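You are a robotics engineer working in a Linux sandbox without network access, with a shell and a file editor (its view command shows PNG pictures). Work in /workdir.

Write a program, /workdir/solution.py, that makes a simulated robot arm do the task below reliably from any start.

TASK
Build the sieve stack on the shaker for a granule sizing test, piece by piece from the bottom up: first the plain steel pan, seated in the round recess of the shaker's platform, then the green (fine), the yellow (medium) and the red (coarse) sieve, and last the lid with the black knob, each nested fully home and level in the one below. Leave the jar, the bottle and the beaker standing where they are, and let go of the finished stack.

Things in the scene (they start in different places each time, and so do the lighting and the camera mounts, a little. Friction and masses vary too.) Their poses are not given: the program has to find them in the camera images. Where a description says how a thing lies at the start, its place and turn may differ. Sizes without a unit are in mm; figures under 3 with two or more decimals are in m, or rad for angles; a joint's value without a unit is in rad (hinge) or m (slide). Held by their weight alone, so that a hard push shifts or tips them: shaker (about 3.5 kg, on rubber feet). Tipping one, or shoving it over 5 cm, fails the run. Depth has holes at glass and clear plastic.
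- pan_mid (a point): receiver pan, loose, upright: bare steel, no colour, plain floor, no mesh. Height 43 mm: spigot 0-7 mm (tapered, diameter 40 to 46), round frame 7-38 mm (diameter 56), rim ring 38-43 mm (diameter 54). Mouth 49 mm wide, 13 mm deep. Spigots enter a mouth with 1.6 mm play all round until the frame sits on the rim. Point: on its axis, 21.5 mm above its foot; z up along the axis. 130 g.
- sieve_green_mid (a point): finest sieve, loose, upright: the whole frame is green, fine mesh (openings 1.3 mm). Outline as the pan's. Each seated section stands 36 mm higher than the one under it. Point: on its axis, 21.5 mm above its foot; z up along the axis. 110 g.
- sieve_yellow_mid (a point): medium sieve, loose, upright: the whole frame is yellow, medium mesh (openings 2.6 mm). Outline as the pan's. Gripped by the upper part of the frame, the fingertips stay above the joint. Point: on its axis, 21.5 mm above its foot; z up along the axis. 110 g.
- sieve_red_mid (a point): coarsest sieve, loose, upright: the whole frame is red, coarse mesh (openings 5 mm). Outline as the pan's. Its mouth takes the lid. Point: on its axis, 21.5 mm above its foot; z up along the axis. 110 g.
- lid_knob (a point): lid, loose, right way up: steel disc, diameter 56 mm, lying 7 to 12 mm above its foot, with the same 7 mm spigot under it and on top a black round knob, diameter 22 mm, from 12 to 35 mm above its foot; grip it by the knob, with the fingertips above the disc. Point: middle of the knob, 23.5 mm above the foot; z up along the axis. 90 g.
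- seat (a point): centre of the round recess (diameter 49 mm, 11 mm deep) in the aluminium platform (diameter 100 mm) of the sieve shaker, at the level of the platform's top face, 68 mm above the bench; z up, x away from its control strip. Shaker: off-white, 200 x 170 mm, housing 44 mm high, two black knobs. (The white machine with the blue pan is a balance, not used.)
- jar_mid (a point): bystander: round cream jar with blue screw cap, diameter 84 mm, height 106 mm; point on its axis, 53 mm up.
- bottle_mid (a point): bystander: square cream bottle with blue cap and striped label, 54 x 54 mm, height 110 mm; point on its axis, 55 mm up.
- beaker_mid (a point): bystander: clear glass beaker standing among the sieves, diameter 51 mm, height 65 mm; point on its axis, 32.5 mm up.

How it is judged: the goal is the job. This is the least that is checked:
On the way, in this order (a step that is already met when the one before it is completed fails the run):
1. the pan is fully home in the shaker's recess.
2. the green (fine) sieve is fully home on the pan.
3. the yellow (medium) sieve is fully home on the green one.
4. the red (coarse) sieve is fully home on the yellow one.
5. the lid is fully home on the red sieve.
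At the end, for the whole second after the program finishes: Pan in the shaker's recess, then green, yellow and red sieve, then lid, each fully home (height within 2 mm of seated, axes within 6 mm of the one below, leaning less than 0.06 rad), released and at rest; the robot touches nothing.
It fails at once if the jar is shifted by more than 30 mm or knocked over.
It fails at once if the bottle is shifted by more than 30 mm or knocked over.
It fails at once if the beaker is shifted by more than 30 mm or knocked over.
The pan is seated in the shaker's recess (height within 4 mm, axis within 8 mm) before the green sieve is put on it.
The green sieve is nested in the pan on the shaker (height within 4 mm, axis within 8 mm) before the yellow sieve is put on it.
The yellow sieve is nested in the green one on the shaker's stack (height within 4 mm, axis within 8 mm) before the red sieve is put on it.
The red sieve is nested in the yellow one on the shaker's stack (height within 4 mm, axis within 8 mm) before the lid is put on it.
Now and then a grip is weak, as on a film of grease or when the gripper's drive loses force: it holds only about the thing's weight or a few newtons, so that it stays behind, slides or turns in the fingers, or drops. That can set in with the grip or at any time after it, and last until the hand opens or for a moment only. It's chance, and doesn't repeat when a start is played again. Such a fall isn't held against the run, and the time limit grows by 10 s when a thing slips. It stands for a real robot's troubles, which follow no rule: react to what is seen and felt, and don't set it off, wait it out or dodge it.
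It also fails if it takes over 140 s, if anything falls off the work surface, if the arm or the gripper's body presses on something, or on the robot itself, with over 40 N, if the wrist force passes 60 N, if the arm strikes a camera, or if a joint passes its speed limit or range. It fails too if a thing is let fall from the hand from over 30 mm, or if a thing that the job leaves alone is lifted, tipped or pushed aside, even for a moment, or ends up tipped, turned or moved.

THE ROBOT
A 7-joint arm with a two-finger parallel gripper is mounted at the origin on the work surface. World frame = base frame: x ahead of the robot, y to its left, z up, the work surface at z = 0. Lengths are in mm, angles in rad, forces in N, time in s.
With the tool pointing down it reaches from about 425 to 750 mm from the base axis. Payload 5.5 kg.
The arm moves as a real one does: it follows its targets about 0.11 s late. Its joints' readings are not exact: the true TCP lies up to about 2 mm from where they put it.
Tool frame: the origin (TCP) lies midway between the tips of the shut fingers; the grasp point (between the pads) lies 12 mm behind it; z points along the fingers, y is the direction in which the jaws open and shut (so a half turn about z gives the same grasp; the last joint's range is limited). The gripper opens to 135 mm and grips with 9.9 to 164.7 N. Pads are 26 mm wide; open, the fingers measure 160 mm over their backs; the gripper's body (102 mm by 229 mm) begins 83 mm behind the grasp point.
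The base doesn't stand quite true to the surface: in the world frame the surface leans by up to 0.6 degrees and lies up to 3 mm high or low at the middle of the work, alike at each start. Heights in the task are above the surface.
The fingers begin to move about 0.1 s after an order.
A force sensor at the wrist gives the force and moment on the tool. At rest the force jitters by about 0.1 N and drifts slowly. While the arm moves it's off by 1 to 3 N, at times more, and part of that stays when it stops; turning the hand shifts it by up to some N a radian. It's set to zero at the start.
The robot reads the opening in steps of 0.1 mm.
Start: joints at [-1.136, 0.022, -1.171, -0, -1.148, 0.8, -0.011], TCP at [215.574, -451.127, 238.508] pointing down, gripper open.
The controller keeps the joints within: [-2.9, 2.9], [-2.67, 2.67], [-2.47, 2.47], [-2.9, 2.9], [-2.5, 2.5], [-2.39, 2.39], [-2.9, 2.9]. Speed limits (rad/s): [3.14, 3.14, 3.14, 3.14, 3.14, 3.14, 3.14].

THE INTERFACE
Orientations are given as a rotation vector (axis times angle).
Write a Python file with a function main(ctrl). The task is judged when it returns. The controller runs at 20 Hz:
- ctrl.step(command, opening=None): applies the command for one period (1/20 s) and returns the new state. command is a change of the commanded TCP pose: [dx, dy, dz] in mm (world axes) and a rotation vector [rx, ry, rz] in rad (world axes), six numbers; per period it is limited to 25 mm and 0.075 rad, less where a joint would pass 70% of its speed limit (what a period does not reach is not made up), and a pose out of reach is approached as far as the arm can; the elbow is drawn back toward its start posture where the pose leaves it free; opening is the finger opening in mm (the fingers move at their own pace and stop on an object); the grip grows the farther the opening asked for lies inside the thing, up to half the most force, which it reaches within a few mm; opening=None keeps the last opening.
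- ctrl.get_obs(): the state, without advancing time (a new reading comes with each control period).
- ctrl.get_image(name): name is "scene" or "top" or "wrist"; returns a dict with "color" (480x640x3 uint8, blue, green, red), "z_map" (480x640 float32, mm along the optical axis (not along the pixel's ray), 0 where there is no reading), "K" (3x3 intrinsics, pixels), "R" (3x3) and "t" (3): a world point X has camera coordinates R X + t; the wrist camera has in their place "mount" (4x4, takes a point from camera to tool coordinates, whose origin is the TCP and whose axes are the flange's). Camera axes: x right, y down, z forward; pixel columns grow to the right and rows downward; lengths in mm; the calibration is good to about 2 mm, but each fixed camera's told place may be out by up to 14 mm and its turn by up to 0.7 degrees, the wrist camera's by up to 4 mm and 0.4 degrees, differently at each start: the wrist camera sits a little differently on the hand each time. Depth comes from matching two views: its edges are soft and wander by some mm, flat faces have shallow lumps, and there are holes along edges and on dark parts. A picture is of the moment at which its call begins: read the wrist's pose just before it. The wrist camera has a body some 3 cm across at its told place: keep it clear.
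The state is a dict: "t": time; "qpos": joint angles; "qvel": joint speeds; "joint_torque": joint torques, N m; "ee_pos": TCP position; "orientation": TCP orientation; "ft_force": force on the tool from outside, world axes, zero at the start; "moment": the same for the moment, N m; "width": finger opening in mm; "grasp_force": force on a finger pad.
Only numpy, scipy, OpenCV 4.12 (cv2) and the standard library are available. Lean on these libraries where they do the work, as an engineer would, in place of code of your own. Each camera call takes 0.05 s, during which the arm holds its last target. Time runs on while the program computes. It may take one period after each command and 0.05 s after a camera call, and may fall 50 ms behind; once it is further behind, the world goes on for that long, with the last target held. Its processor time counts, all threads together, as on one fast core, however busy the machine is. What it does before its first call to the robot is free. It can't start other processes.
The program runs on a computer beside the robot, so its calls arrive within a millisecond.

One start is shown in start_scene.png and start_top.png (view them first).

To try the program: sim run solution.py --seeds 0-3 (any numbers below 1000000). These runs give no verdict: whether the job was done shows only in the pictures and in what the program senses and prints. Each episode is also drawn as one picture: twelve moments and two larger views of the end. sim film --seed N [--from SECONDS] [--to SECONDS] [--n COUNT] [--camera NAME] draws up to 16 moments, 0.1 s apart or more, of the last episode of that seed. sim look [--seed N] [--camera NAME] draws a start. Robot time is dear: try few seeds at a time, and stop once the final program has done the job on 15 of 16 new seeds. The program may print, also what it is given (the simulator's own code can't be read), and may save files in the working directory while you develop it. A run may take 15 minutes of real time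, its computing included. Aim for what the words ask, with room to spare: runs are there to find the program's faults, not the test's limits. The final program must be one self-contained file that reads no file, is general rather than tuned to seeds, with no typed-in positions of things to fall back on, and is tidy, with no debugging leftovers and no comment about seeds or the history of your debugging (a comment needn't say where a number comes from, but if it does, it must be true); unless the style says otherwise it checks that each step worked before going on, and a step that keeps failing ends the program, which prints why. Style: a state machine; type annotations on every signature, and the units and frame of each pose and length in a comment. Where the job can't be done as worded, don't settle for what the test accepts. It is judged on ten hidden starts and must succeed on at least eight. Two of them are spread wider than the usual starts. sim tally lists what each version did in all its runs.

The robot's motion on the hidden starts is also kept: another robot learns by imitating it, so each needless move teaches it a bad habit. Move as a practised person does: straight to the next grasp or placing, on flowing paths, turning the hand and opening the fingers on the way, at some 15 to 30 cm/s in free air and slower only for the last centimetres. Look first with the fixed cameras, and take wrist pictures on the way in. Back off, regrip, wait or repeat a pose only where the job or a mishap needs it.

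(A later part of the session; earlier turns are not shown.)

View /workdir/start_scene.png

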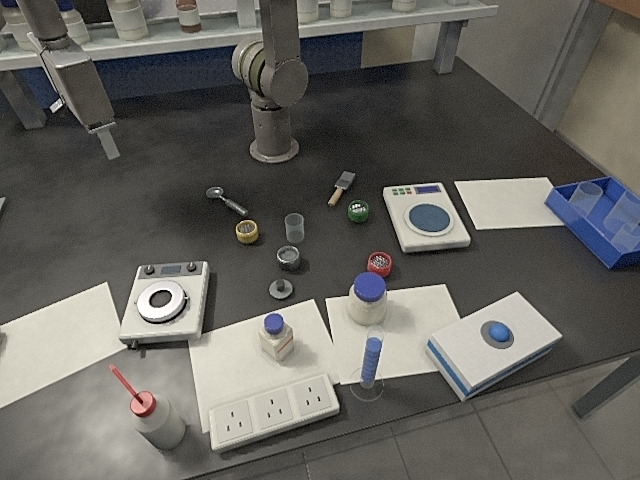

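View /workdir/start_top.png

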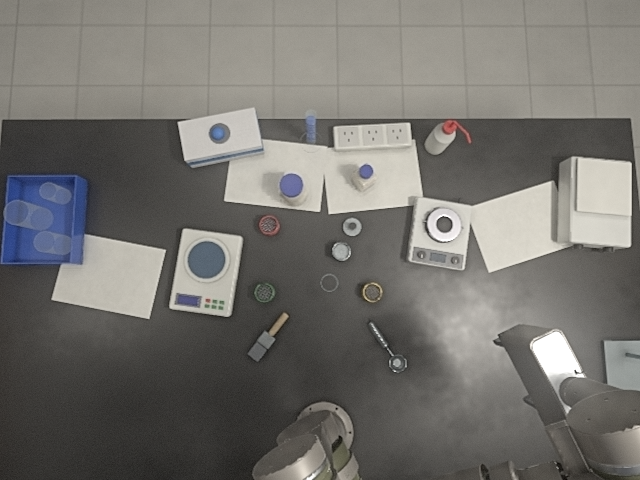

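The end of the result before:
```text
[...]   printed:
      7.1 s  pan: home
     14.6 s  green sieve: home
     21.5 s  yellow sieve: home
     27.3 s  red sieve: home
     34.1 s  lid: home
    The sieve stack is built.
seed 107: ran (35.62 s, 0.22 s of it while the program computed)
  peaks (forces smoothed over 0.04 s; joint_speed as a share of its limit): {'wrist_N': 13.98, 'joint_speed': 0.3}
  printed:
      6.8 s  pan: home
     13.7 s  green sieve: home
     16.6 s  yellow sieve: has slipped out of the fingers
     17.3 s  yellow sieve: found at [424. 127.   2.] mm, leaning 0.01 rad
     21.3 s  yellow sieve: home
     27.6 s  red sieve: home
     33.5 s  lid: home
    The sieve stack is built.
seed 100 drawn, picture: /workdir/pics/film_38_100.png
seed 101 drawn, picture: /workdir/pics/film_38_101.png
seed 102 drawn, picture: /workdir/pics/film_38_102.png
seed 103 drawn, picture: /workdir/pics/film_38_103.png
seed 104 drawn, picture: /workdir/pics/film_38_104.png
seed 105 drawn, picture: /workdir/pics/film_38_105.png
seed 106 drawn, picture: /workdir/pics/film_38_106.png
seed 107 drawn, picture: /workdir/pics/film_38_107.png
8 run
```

```bash
cd /workdir; sim tally | tail -4; sim run solution.py --seeds 108-115
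```

```text
version 9, dev.py: 1 runs, on seeds 11; peak wrist force 16 N, highest fall 0 mm, largest shift of a thing to be left alone 0 mm
version 10, dev.py: 1 runs, on seeds 11; peak wrist force 36 N, highest fall 0 mm, largest shift of a thing to be left alone 0 mm
version 11, dev.py: 2 runs, on seeds 19-20; peak wrist force 29 N, highest fall 3 mm, largest shift of a thing to be left alone 0 mm
version 12, solution.py as it stands: 8 runs, on seeds 100-107; peak wrist force 21 N, highest fall 0 mm, largest shift of a thing to be left alone 0 mm
seed 108: ran (32.51 s, 0.11 s of it while the program computed)
  peaks (forces smoothed over 0.04 s; joint_speed as a share of its limit): {'wrist_N': 21.46, 'joint_speed': 0.37}
  printed:
      6.6 s  pan: home
     12.7 s  green sieve: home
     18.3 s  yellow sieve: home
     25.0 s  red sieve: home
     30.4 s  lid: home
    The sieve stack is built.
seed 109: ran (32.47 s, 0.17 s of it while the program computed)
  peaks (forces smoothed over 0.04 s; joint_speed as a share of its limit): {'wrist_N': 20.35, 'joint_speed': 0.37}
  printed:
      6.6 s  pan: home
     12.4 s  green sieve: home
     19.3 s  yellow sieve: home
     24.8 s  red sieve: home
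     30.4 s  lid: home
    The sieve stack is built.
seed 110: ran (32.16 s, 0.16 s of it while the program computed)
  peaks (forces smoothed over 0.04 s; joint_speed as a share of its limit): {'wrist_N': 16.17, 'joint_speed': 0.39}
  printed:
      7.8 s  pan: home
     12.6 s  green sieve: home
     18.0 s  yellow sieve: home
     23.5 s  red sieve: home
     30.1 s  lid: home
    The sieve stack is built.
seed 111: ran (34.11 s, 0.21 s of it while the program computed)
  peaks (forces smoothed over 0.04 s; joint_speed as a share of its limit): {'wrist_N': 21.26, 'joint_speed': 0.35}
  printed:
      6.3 s  pan: home
      9.0 s  green sieve: has slipped out of the fingers
      9.7 s  green sieve: found at [650.  41.   1.] mm, leaning 0.01 rad
     13.6 s  green sieve: home
     20.2 s  yellow sieve: home
     26.6 s  red sieve: home
     32.0 s  lid: home
    The sieve stack is built.
seed 112: ran (32.25 s)
  peaks (forces smoothed over 0.04 s; joint_speed as a share of its limit): {'wrist_N': 17.82, 'joint_speed': 0.2}
  printed:
      6.7 s  pan: home
     12.8 s  green sieve: home
     18.0 s  yellow sieve: home
     24.5 s  red sieve: home
     30.1 s  lid: home
    The sieve stack is built.
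seed 113: ran (32.07 s, 0.17 s of it while the program computed)
  peaks (forces smoothed over 0.04 s; joint_speed as a share of its limit): {'wrist_N': 23.58, 'joint_speed': 0.19}
  printed:
      3.5 s  pan: has slipped out of the fingers
      4.1 s  pan: found at [ 550. -131.    2.] mm, leaning 0.01 rad
      8.6 s  pan: home
     13.4 s  green sieve: home
     18.2 s  yellow sieve: home
     24.3 s  red sieve: home
     30.0 s  lid: home
    The sieve stack is built.
seed 114: ran (33.94 s, 0.09 s of it while the program computed)
  peaks (forces smoothed over 0.04 s; joint_speed as a share of its limit): {'wrist_N': 15.56, 'joint_speed': 0.31}
  printed:
      6.1 s  pan: home
     12.3 s  green sieve: home
     17.9 s  yellow sieve: home
     24.8 s  red sieve: home
     31.8 s  lid: home
    The sieve stack is built.
seed 115: ran (31.51 s, 0.11 s of it while the program computed)
  peaks (forces smoothed over 0.04 s; joint_speed as a share of its limit): {'wrist_N': 23.64, 'joint_speed': 0.35}
  printed:
      7.5 s  pan: home
     13.6 s  green sieve: home
     18.9 s  yellow sieve: home
     24.1 s  red sieve: home
     29.4 s  lid: home
    The sieve stack is built.
seed 108 drawn, picture: /workdir/pics/film_46_108.png
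seed 109 drawn, picture: /workdir/pics/film_46_109.png
seed 110 drawn, picture: /workdir/pics/film_46_110.png
seed 111 drawn, picture: /workdir/pics/film_46_111.png
seed 112 drawn, picture: /workdir/pics/film_46_112.png
seed 113 drawn, picture: /workdir/pics/film_46_113.png
seed 114 drawn, picture: /workdir/pics/film_46_114.png
seed 115 drawn, picture: /workdir/pics/film_46_115.png
8 run
```

```bash
cd /workdir; sim tally | tail -8; python3 - <<'E'
import cv2,glob,numpy as np,ast
T=[]
for s in range(100,116):
    im=cv2.imread(glob.glob(f'pics/film_*_{s}.png')[0])
    t=np.hstack([cv2.resize(im[450:675,900:1200],(333,250)),im[780:1030,190:440]])
    cv2.putText(t,str(s),(5,240),0,.8,(0,255,255),2);T.append(t)
T+=[T[0]*0]*2
cv2.imwrite('m.png',np.vstack([np.hstack(T[i:i+3]) for i in range(0,18,3)]))
src=open('solution.py').read()
for f in ast.walk(ast.parse(src)):
    if isinstance(f,ast.FunctionDef) and (f.returns is None or any(a.annotation is None and a.arg!='self' for a in f.args.args)):print('unannotated',f.name)
E
grep -nE 'seed|pickle|open\(|debug|TODO' solution.py; grep -nE '^(import|from)' solution.py
```

View /workdir/m.png

```text
version 5, dev.py: 4 runs, on seeds 2-5; peak wrist force 18 N, highest fall 0 mm, largest shift of a thing to be left alone 0 mm
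version 6, dev.py: 2 runs, on seeds 6-7; peak wrist force 18 N, highest fall 133 mm, largest shift of a thing to be left alone 0 mm
version 7, dev.py: 6 runs, on seeds 10-15; peak wrist force 20 N, highest fall 0 mm, largest shift of a thing to be left alone 0 mm
version 8, dev.py: 3 runs, on seeds 16-18; peak wrist force 17 N, highest fall 105 mm, largest shift of a thing to be left alone 48 mm
version 9, dev.py: 1 runs, on seeds 11; peak wrist force 16 N, highest fall 0 mm, largest shift of a thing to be left alone 0 mm
version 10, dev.py: 1 runs, on seeds 11; peak wrist force 36 N, highest fall 0 mm, largest shift of a thing to be left alone 0 mm
version 11, dev.py: 2 runs, on seeds 19-20; peak wrist force 29 N, highest fall 3 mm, largest shift of a thing to be left alone 0 mm
version 12, solution.py as it stands: 16 runs, on seeds 100-115; peak wrist force 24 N, highest fall 0 mm, largest shift of a thing to be left alone 0 mm
11:from __future__ import annotations
13:from dataclasses import dataclass
14:from enum import Enum, auto
15:from itertools import product
16:from typing import Any
18:import cv2
19:import numpy as np
20:from scipy import ndimage
21:from scipy.optimize import least_squares, linear_sum_assignment
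22:from scipy.signal import fftconvolve
23:from scipy.spatial.transform import Rotation
```

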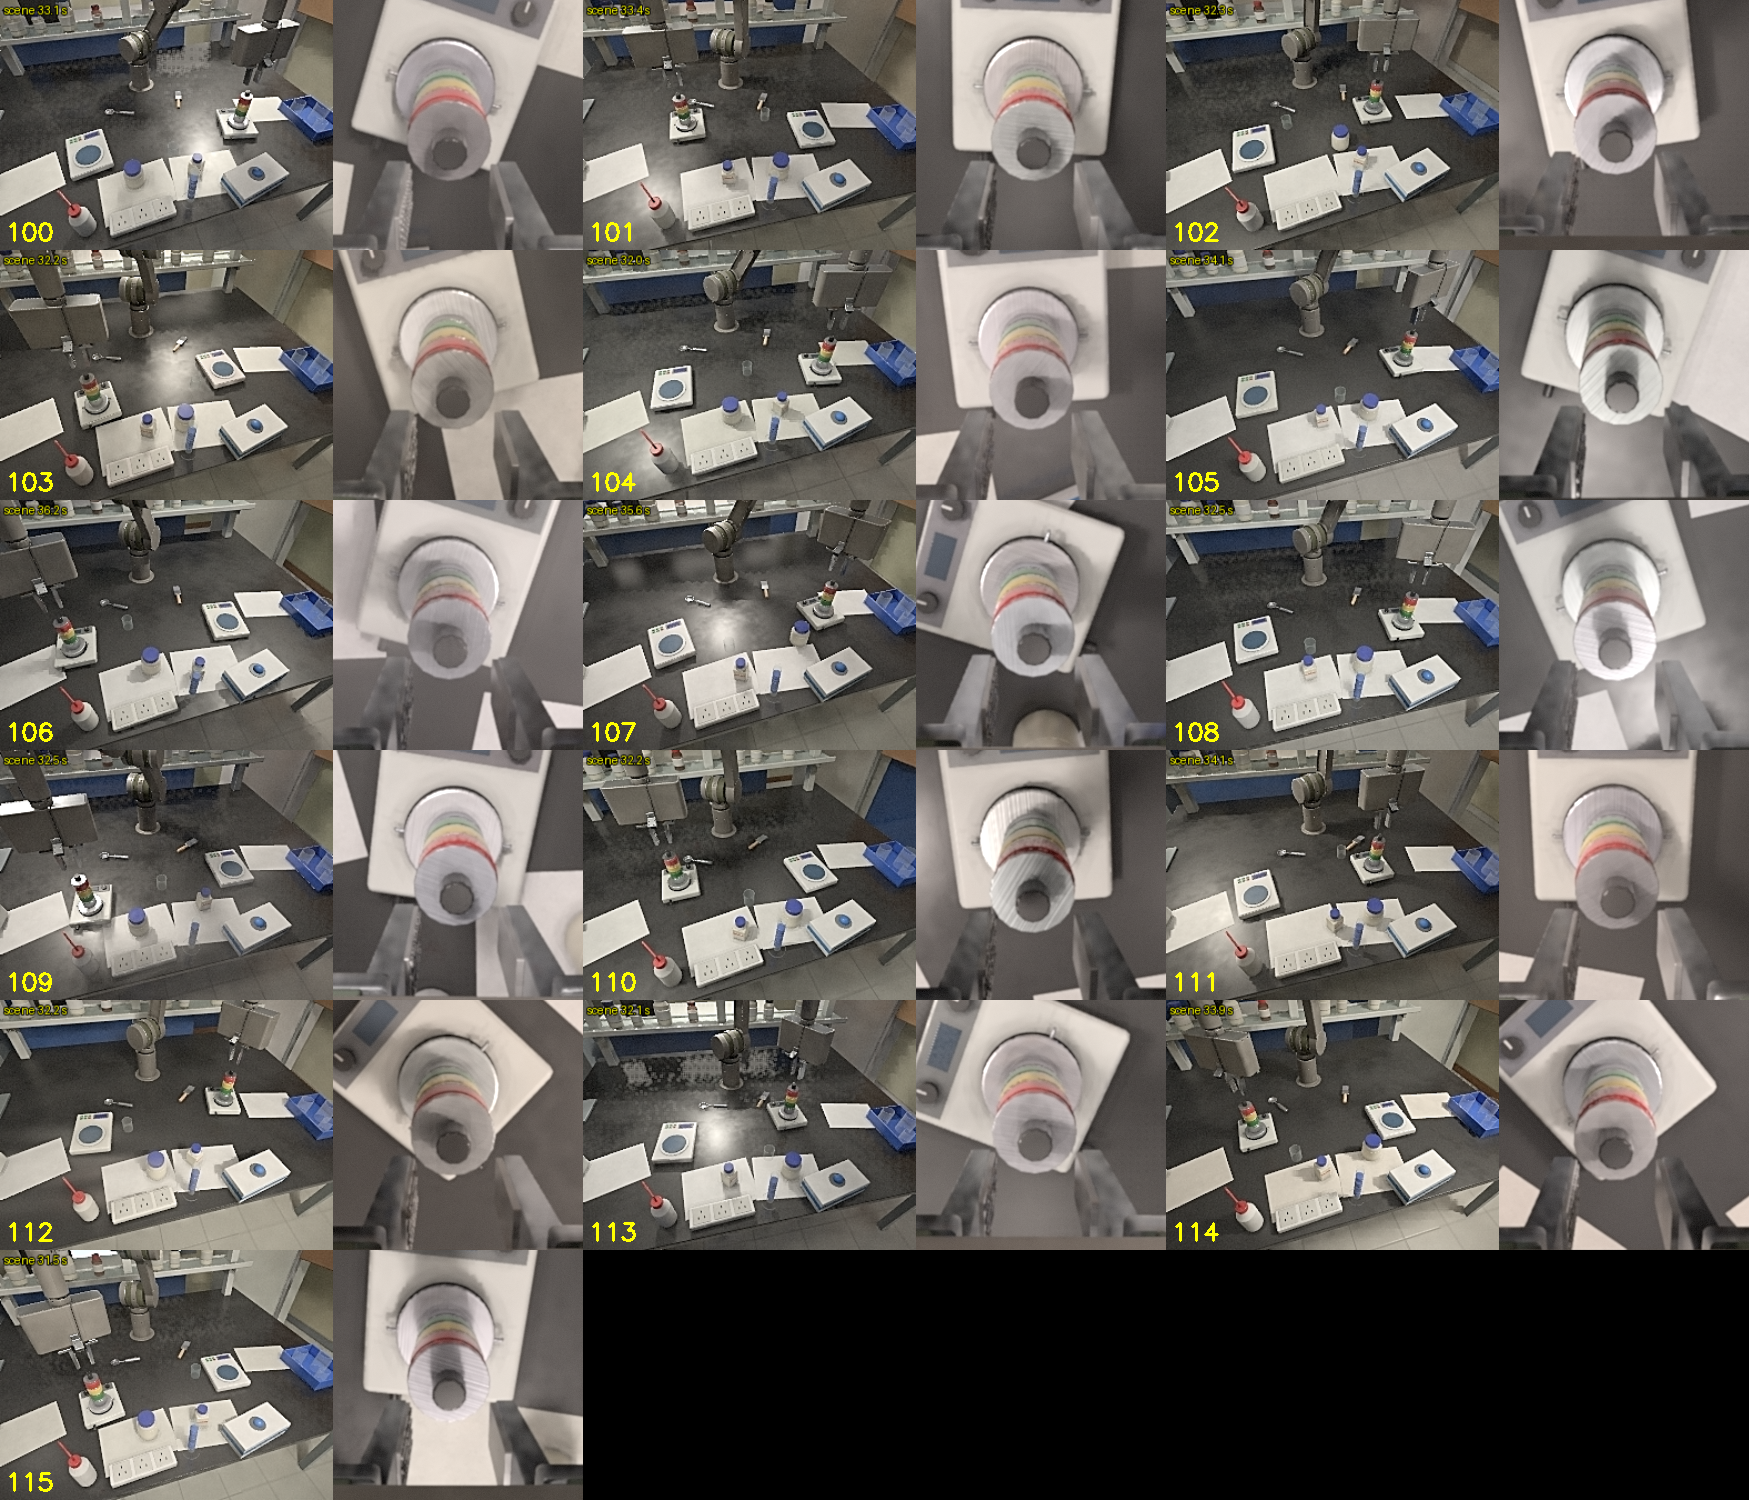

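```bash
cd /workdir; for s in 16 17 18; do sim look --seed $s --camera top; done > l.txt; python3 - <<'E'
import cv2,numpy as np
L=[l.split()[-1] for l in open('l.txt')];R=[]
for s,f in zip((16,17,18),L):
    a=cv2.resize(cv2.imread(f),(600,450));b=cv2.imread(f'pics/film_26_{s}.png')[675:1125,600:1200]
    R.append(np.hstack([cv2.resize(x[90:380,110:500],None,fx=2,fy=2) for x in(a,b)]))
cv2.imwrite('m.png',np.vstack(R))
E
```

View /workdir/m.png

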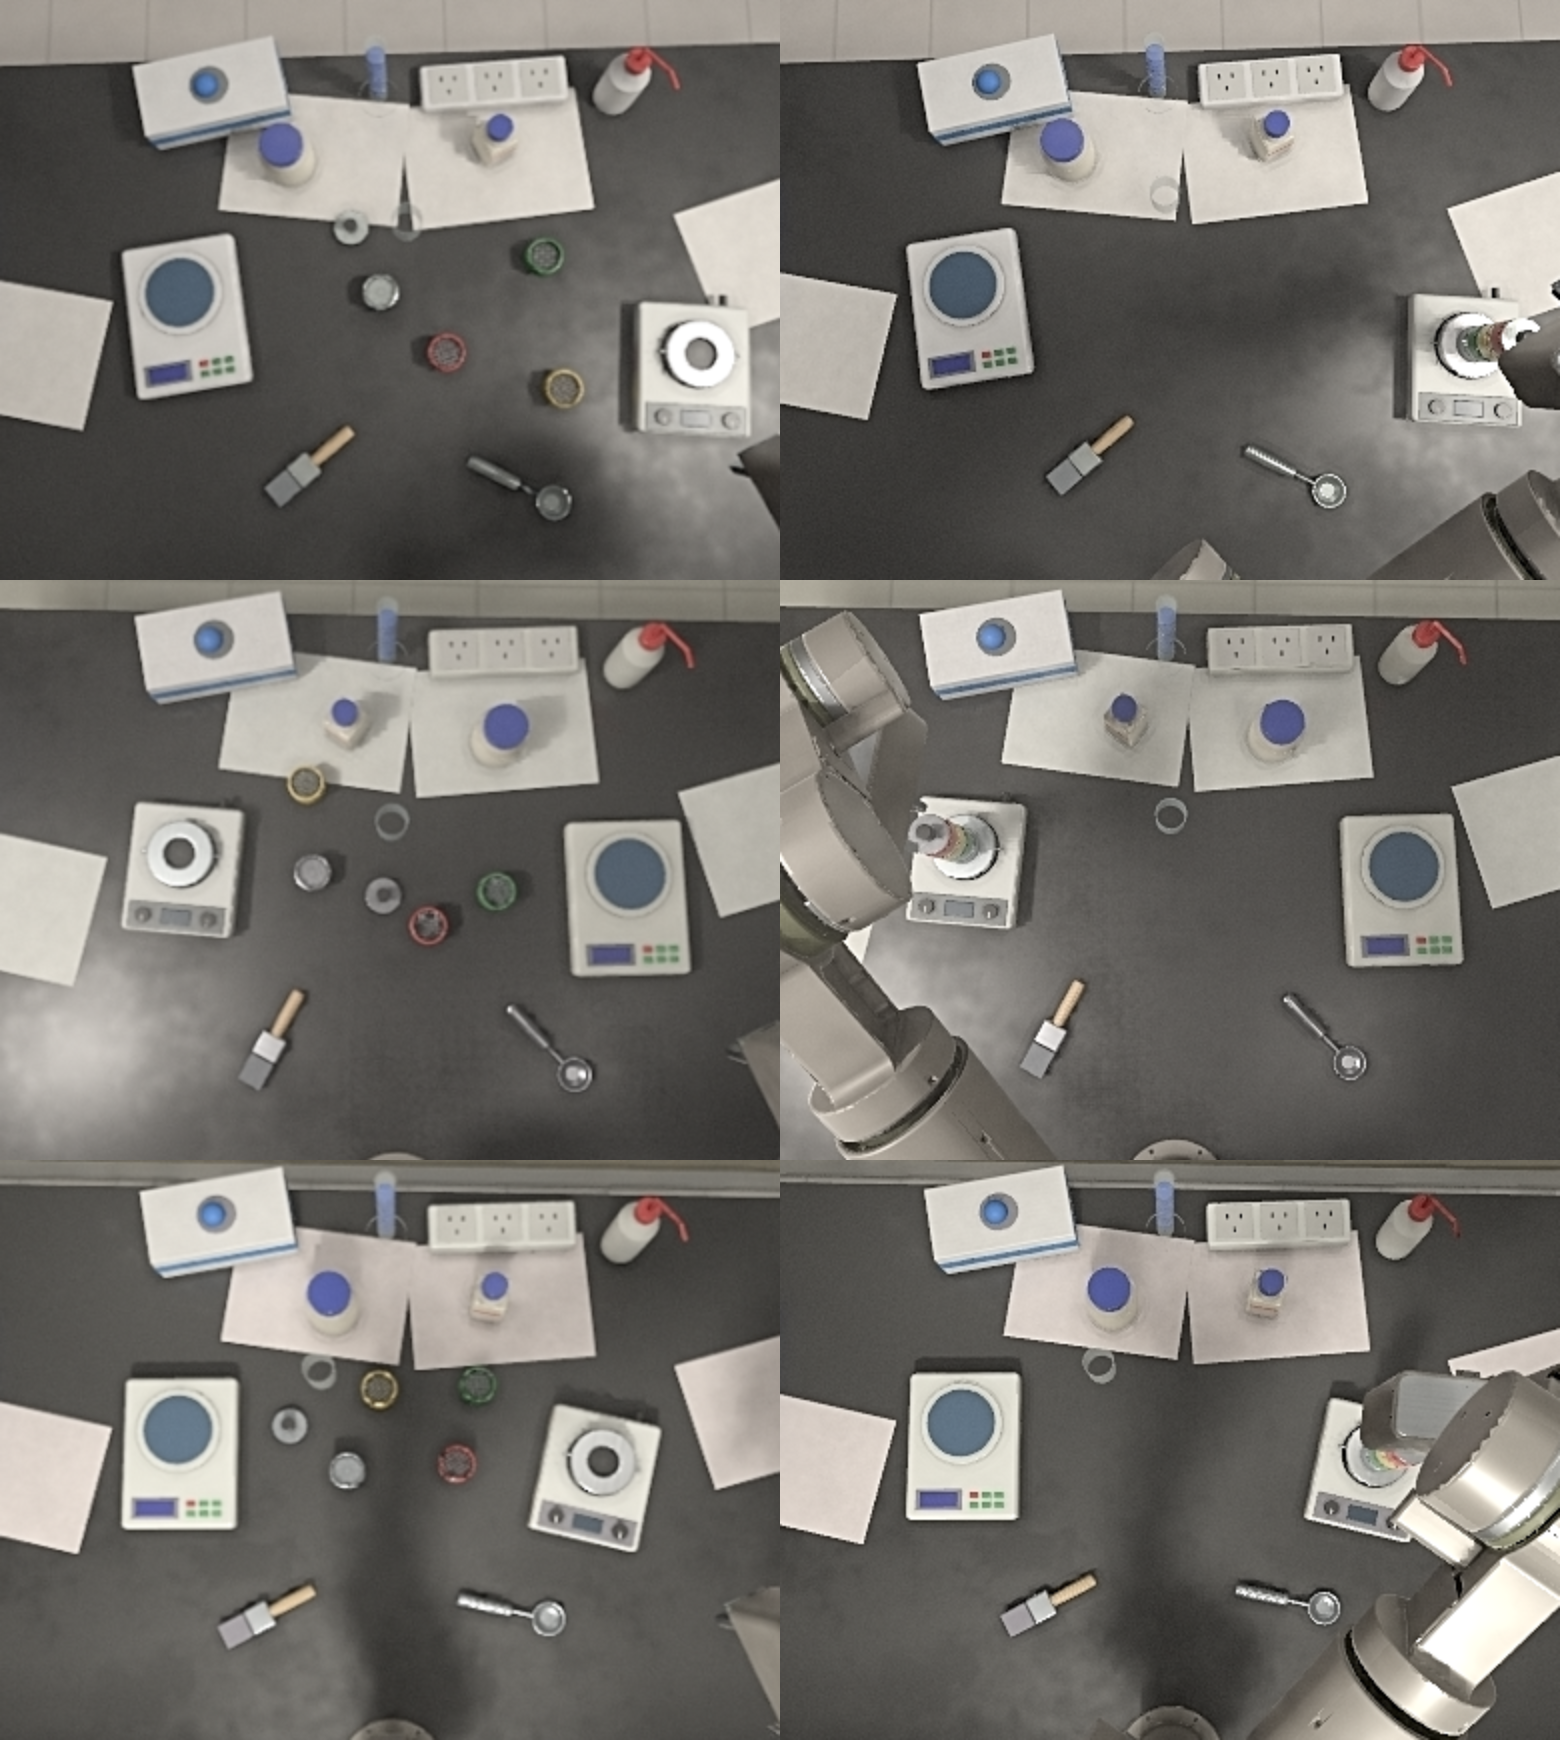

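```bash
cd /workdir; sim film --seed 16 --from 27.4 --to 30.4 --n 16 --camera top > l.txt; cat l.txt; cp $(awk '{print $NF}' l.txt) m2.png
```

View /workdir/m2.png

```text
picture: /workdir/pics/part_1_16.png
```

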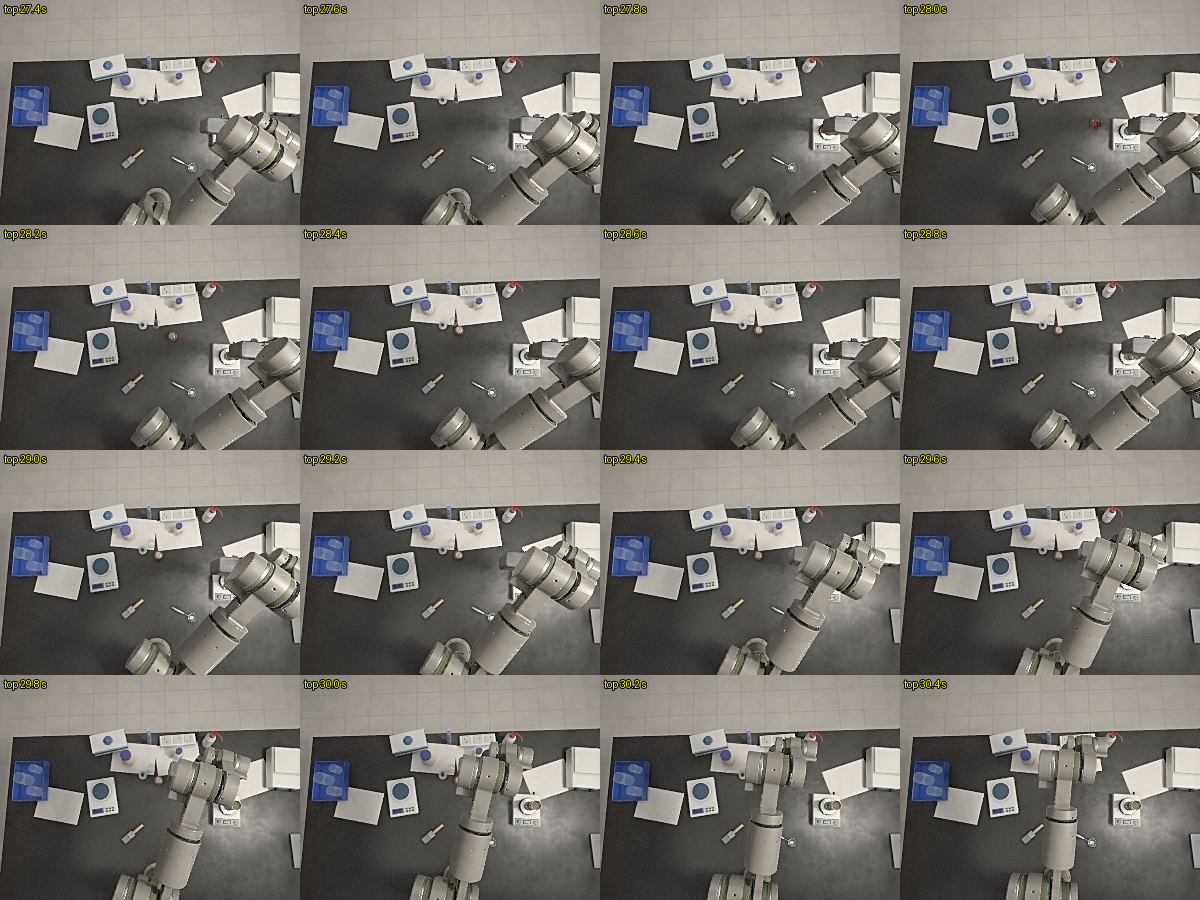

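```bash
cd /workdir; for w in "28.0 28.8" "31 38"; do set -- $w; sim film --seed 16 --from $1 --to $2 --n 2 --camera top > l.txt; cp $(awk '{print $NF}' l.txt) z_$1.png; done; python3 - <<'E'
import cv2,numpy as np
a=cv2.imread('z_28.0.png');print(a.shape)
im=cv2.imread('m2.png')
T=[cv2.resize(im[r*225+65:r*225+125,c*300+125:c*300+190],None,fx=7,fy=7,interpolation=cv2.INTER_CUBIC) for r,c in((0,3),(1,0),(1,1),(1,3))]
cv2.imwrite('m.png',np.hstack(T))
E
```

View /workdir/m.png

```text
(450, 1200, 3)
```

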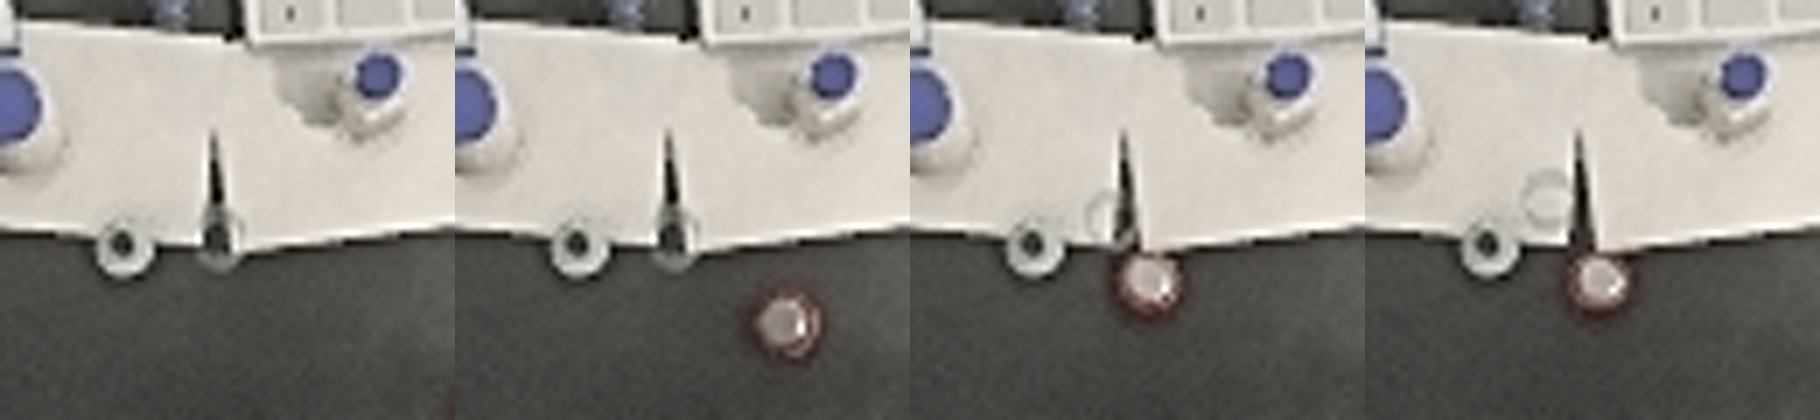

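```bash
cd /workdir; rm -rf data __pycache__ p p[0-9]*.py P.py t[0-9].py v[0-9].py k.py ld.py show.py mkdev.py dev.py ex.py grab.py survey.py drop.txt topple.txt l.txt m.png m2.png z_*.png; ls; sim tally | tail -1
```

```text
pics
solution.py
start_scene.png
start_top.png
version 12, solution.py as it stands: 16 runs, on seeds 100-115; peak wrist force 24 N, highest fall 0 mm, largest shift of a thing to be left alone 0 mm
```

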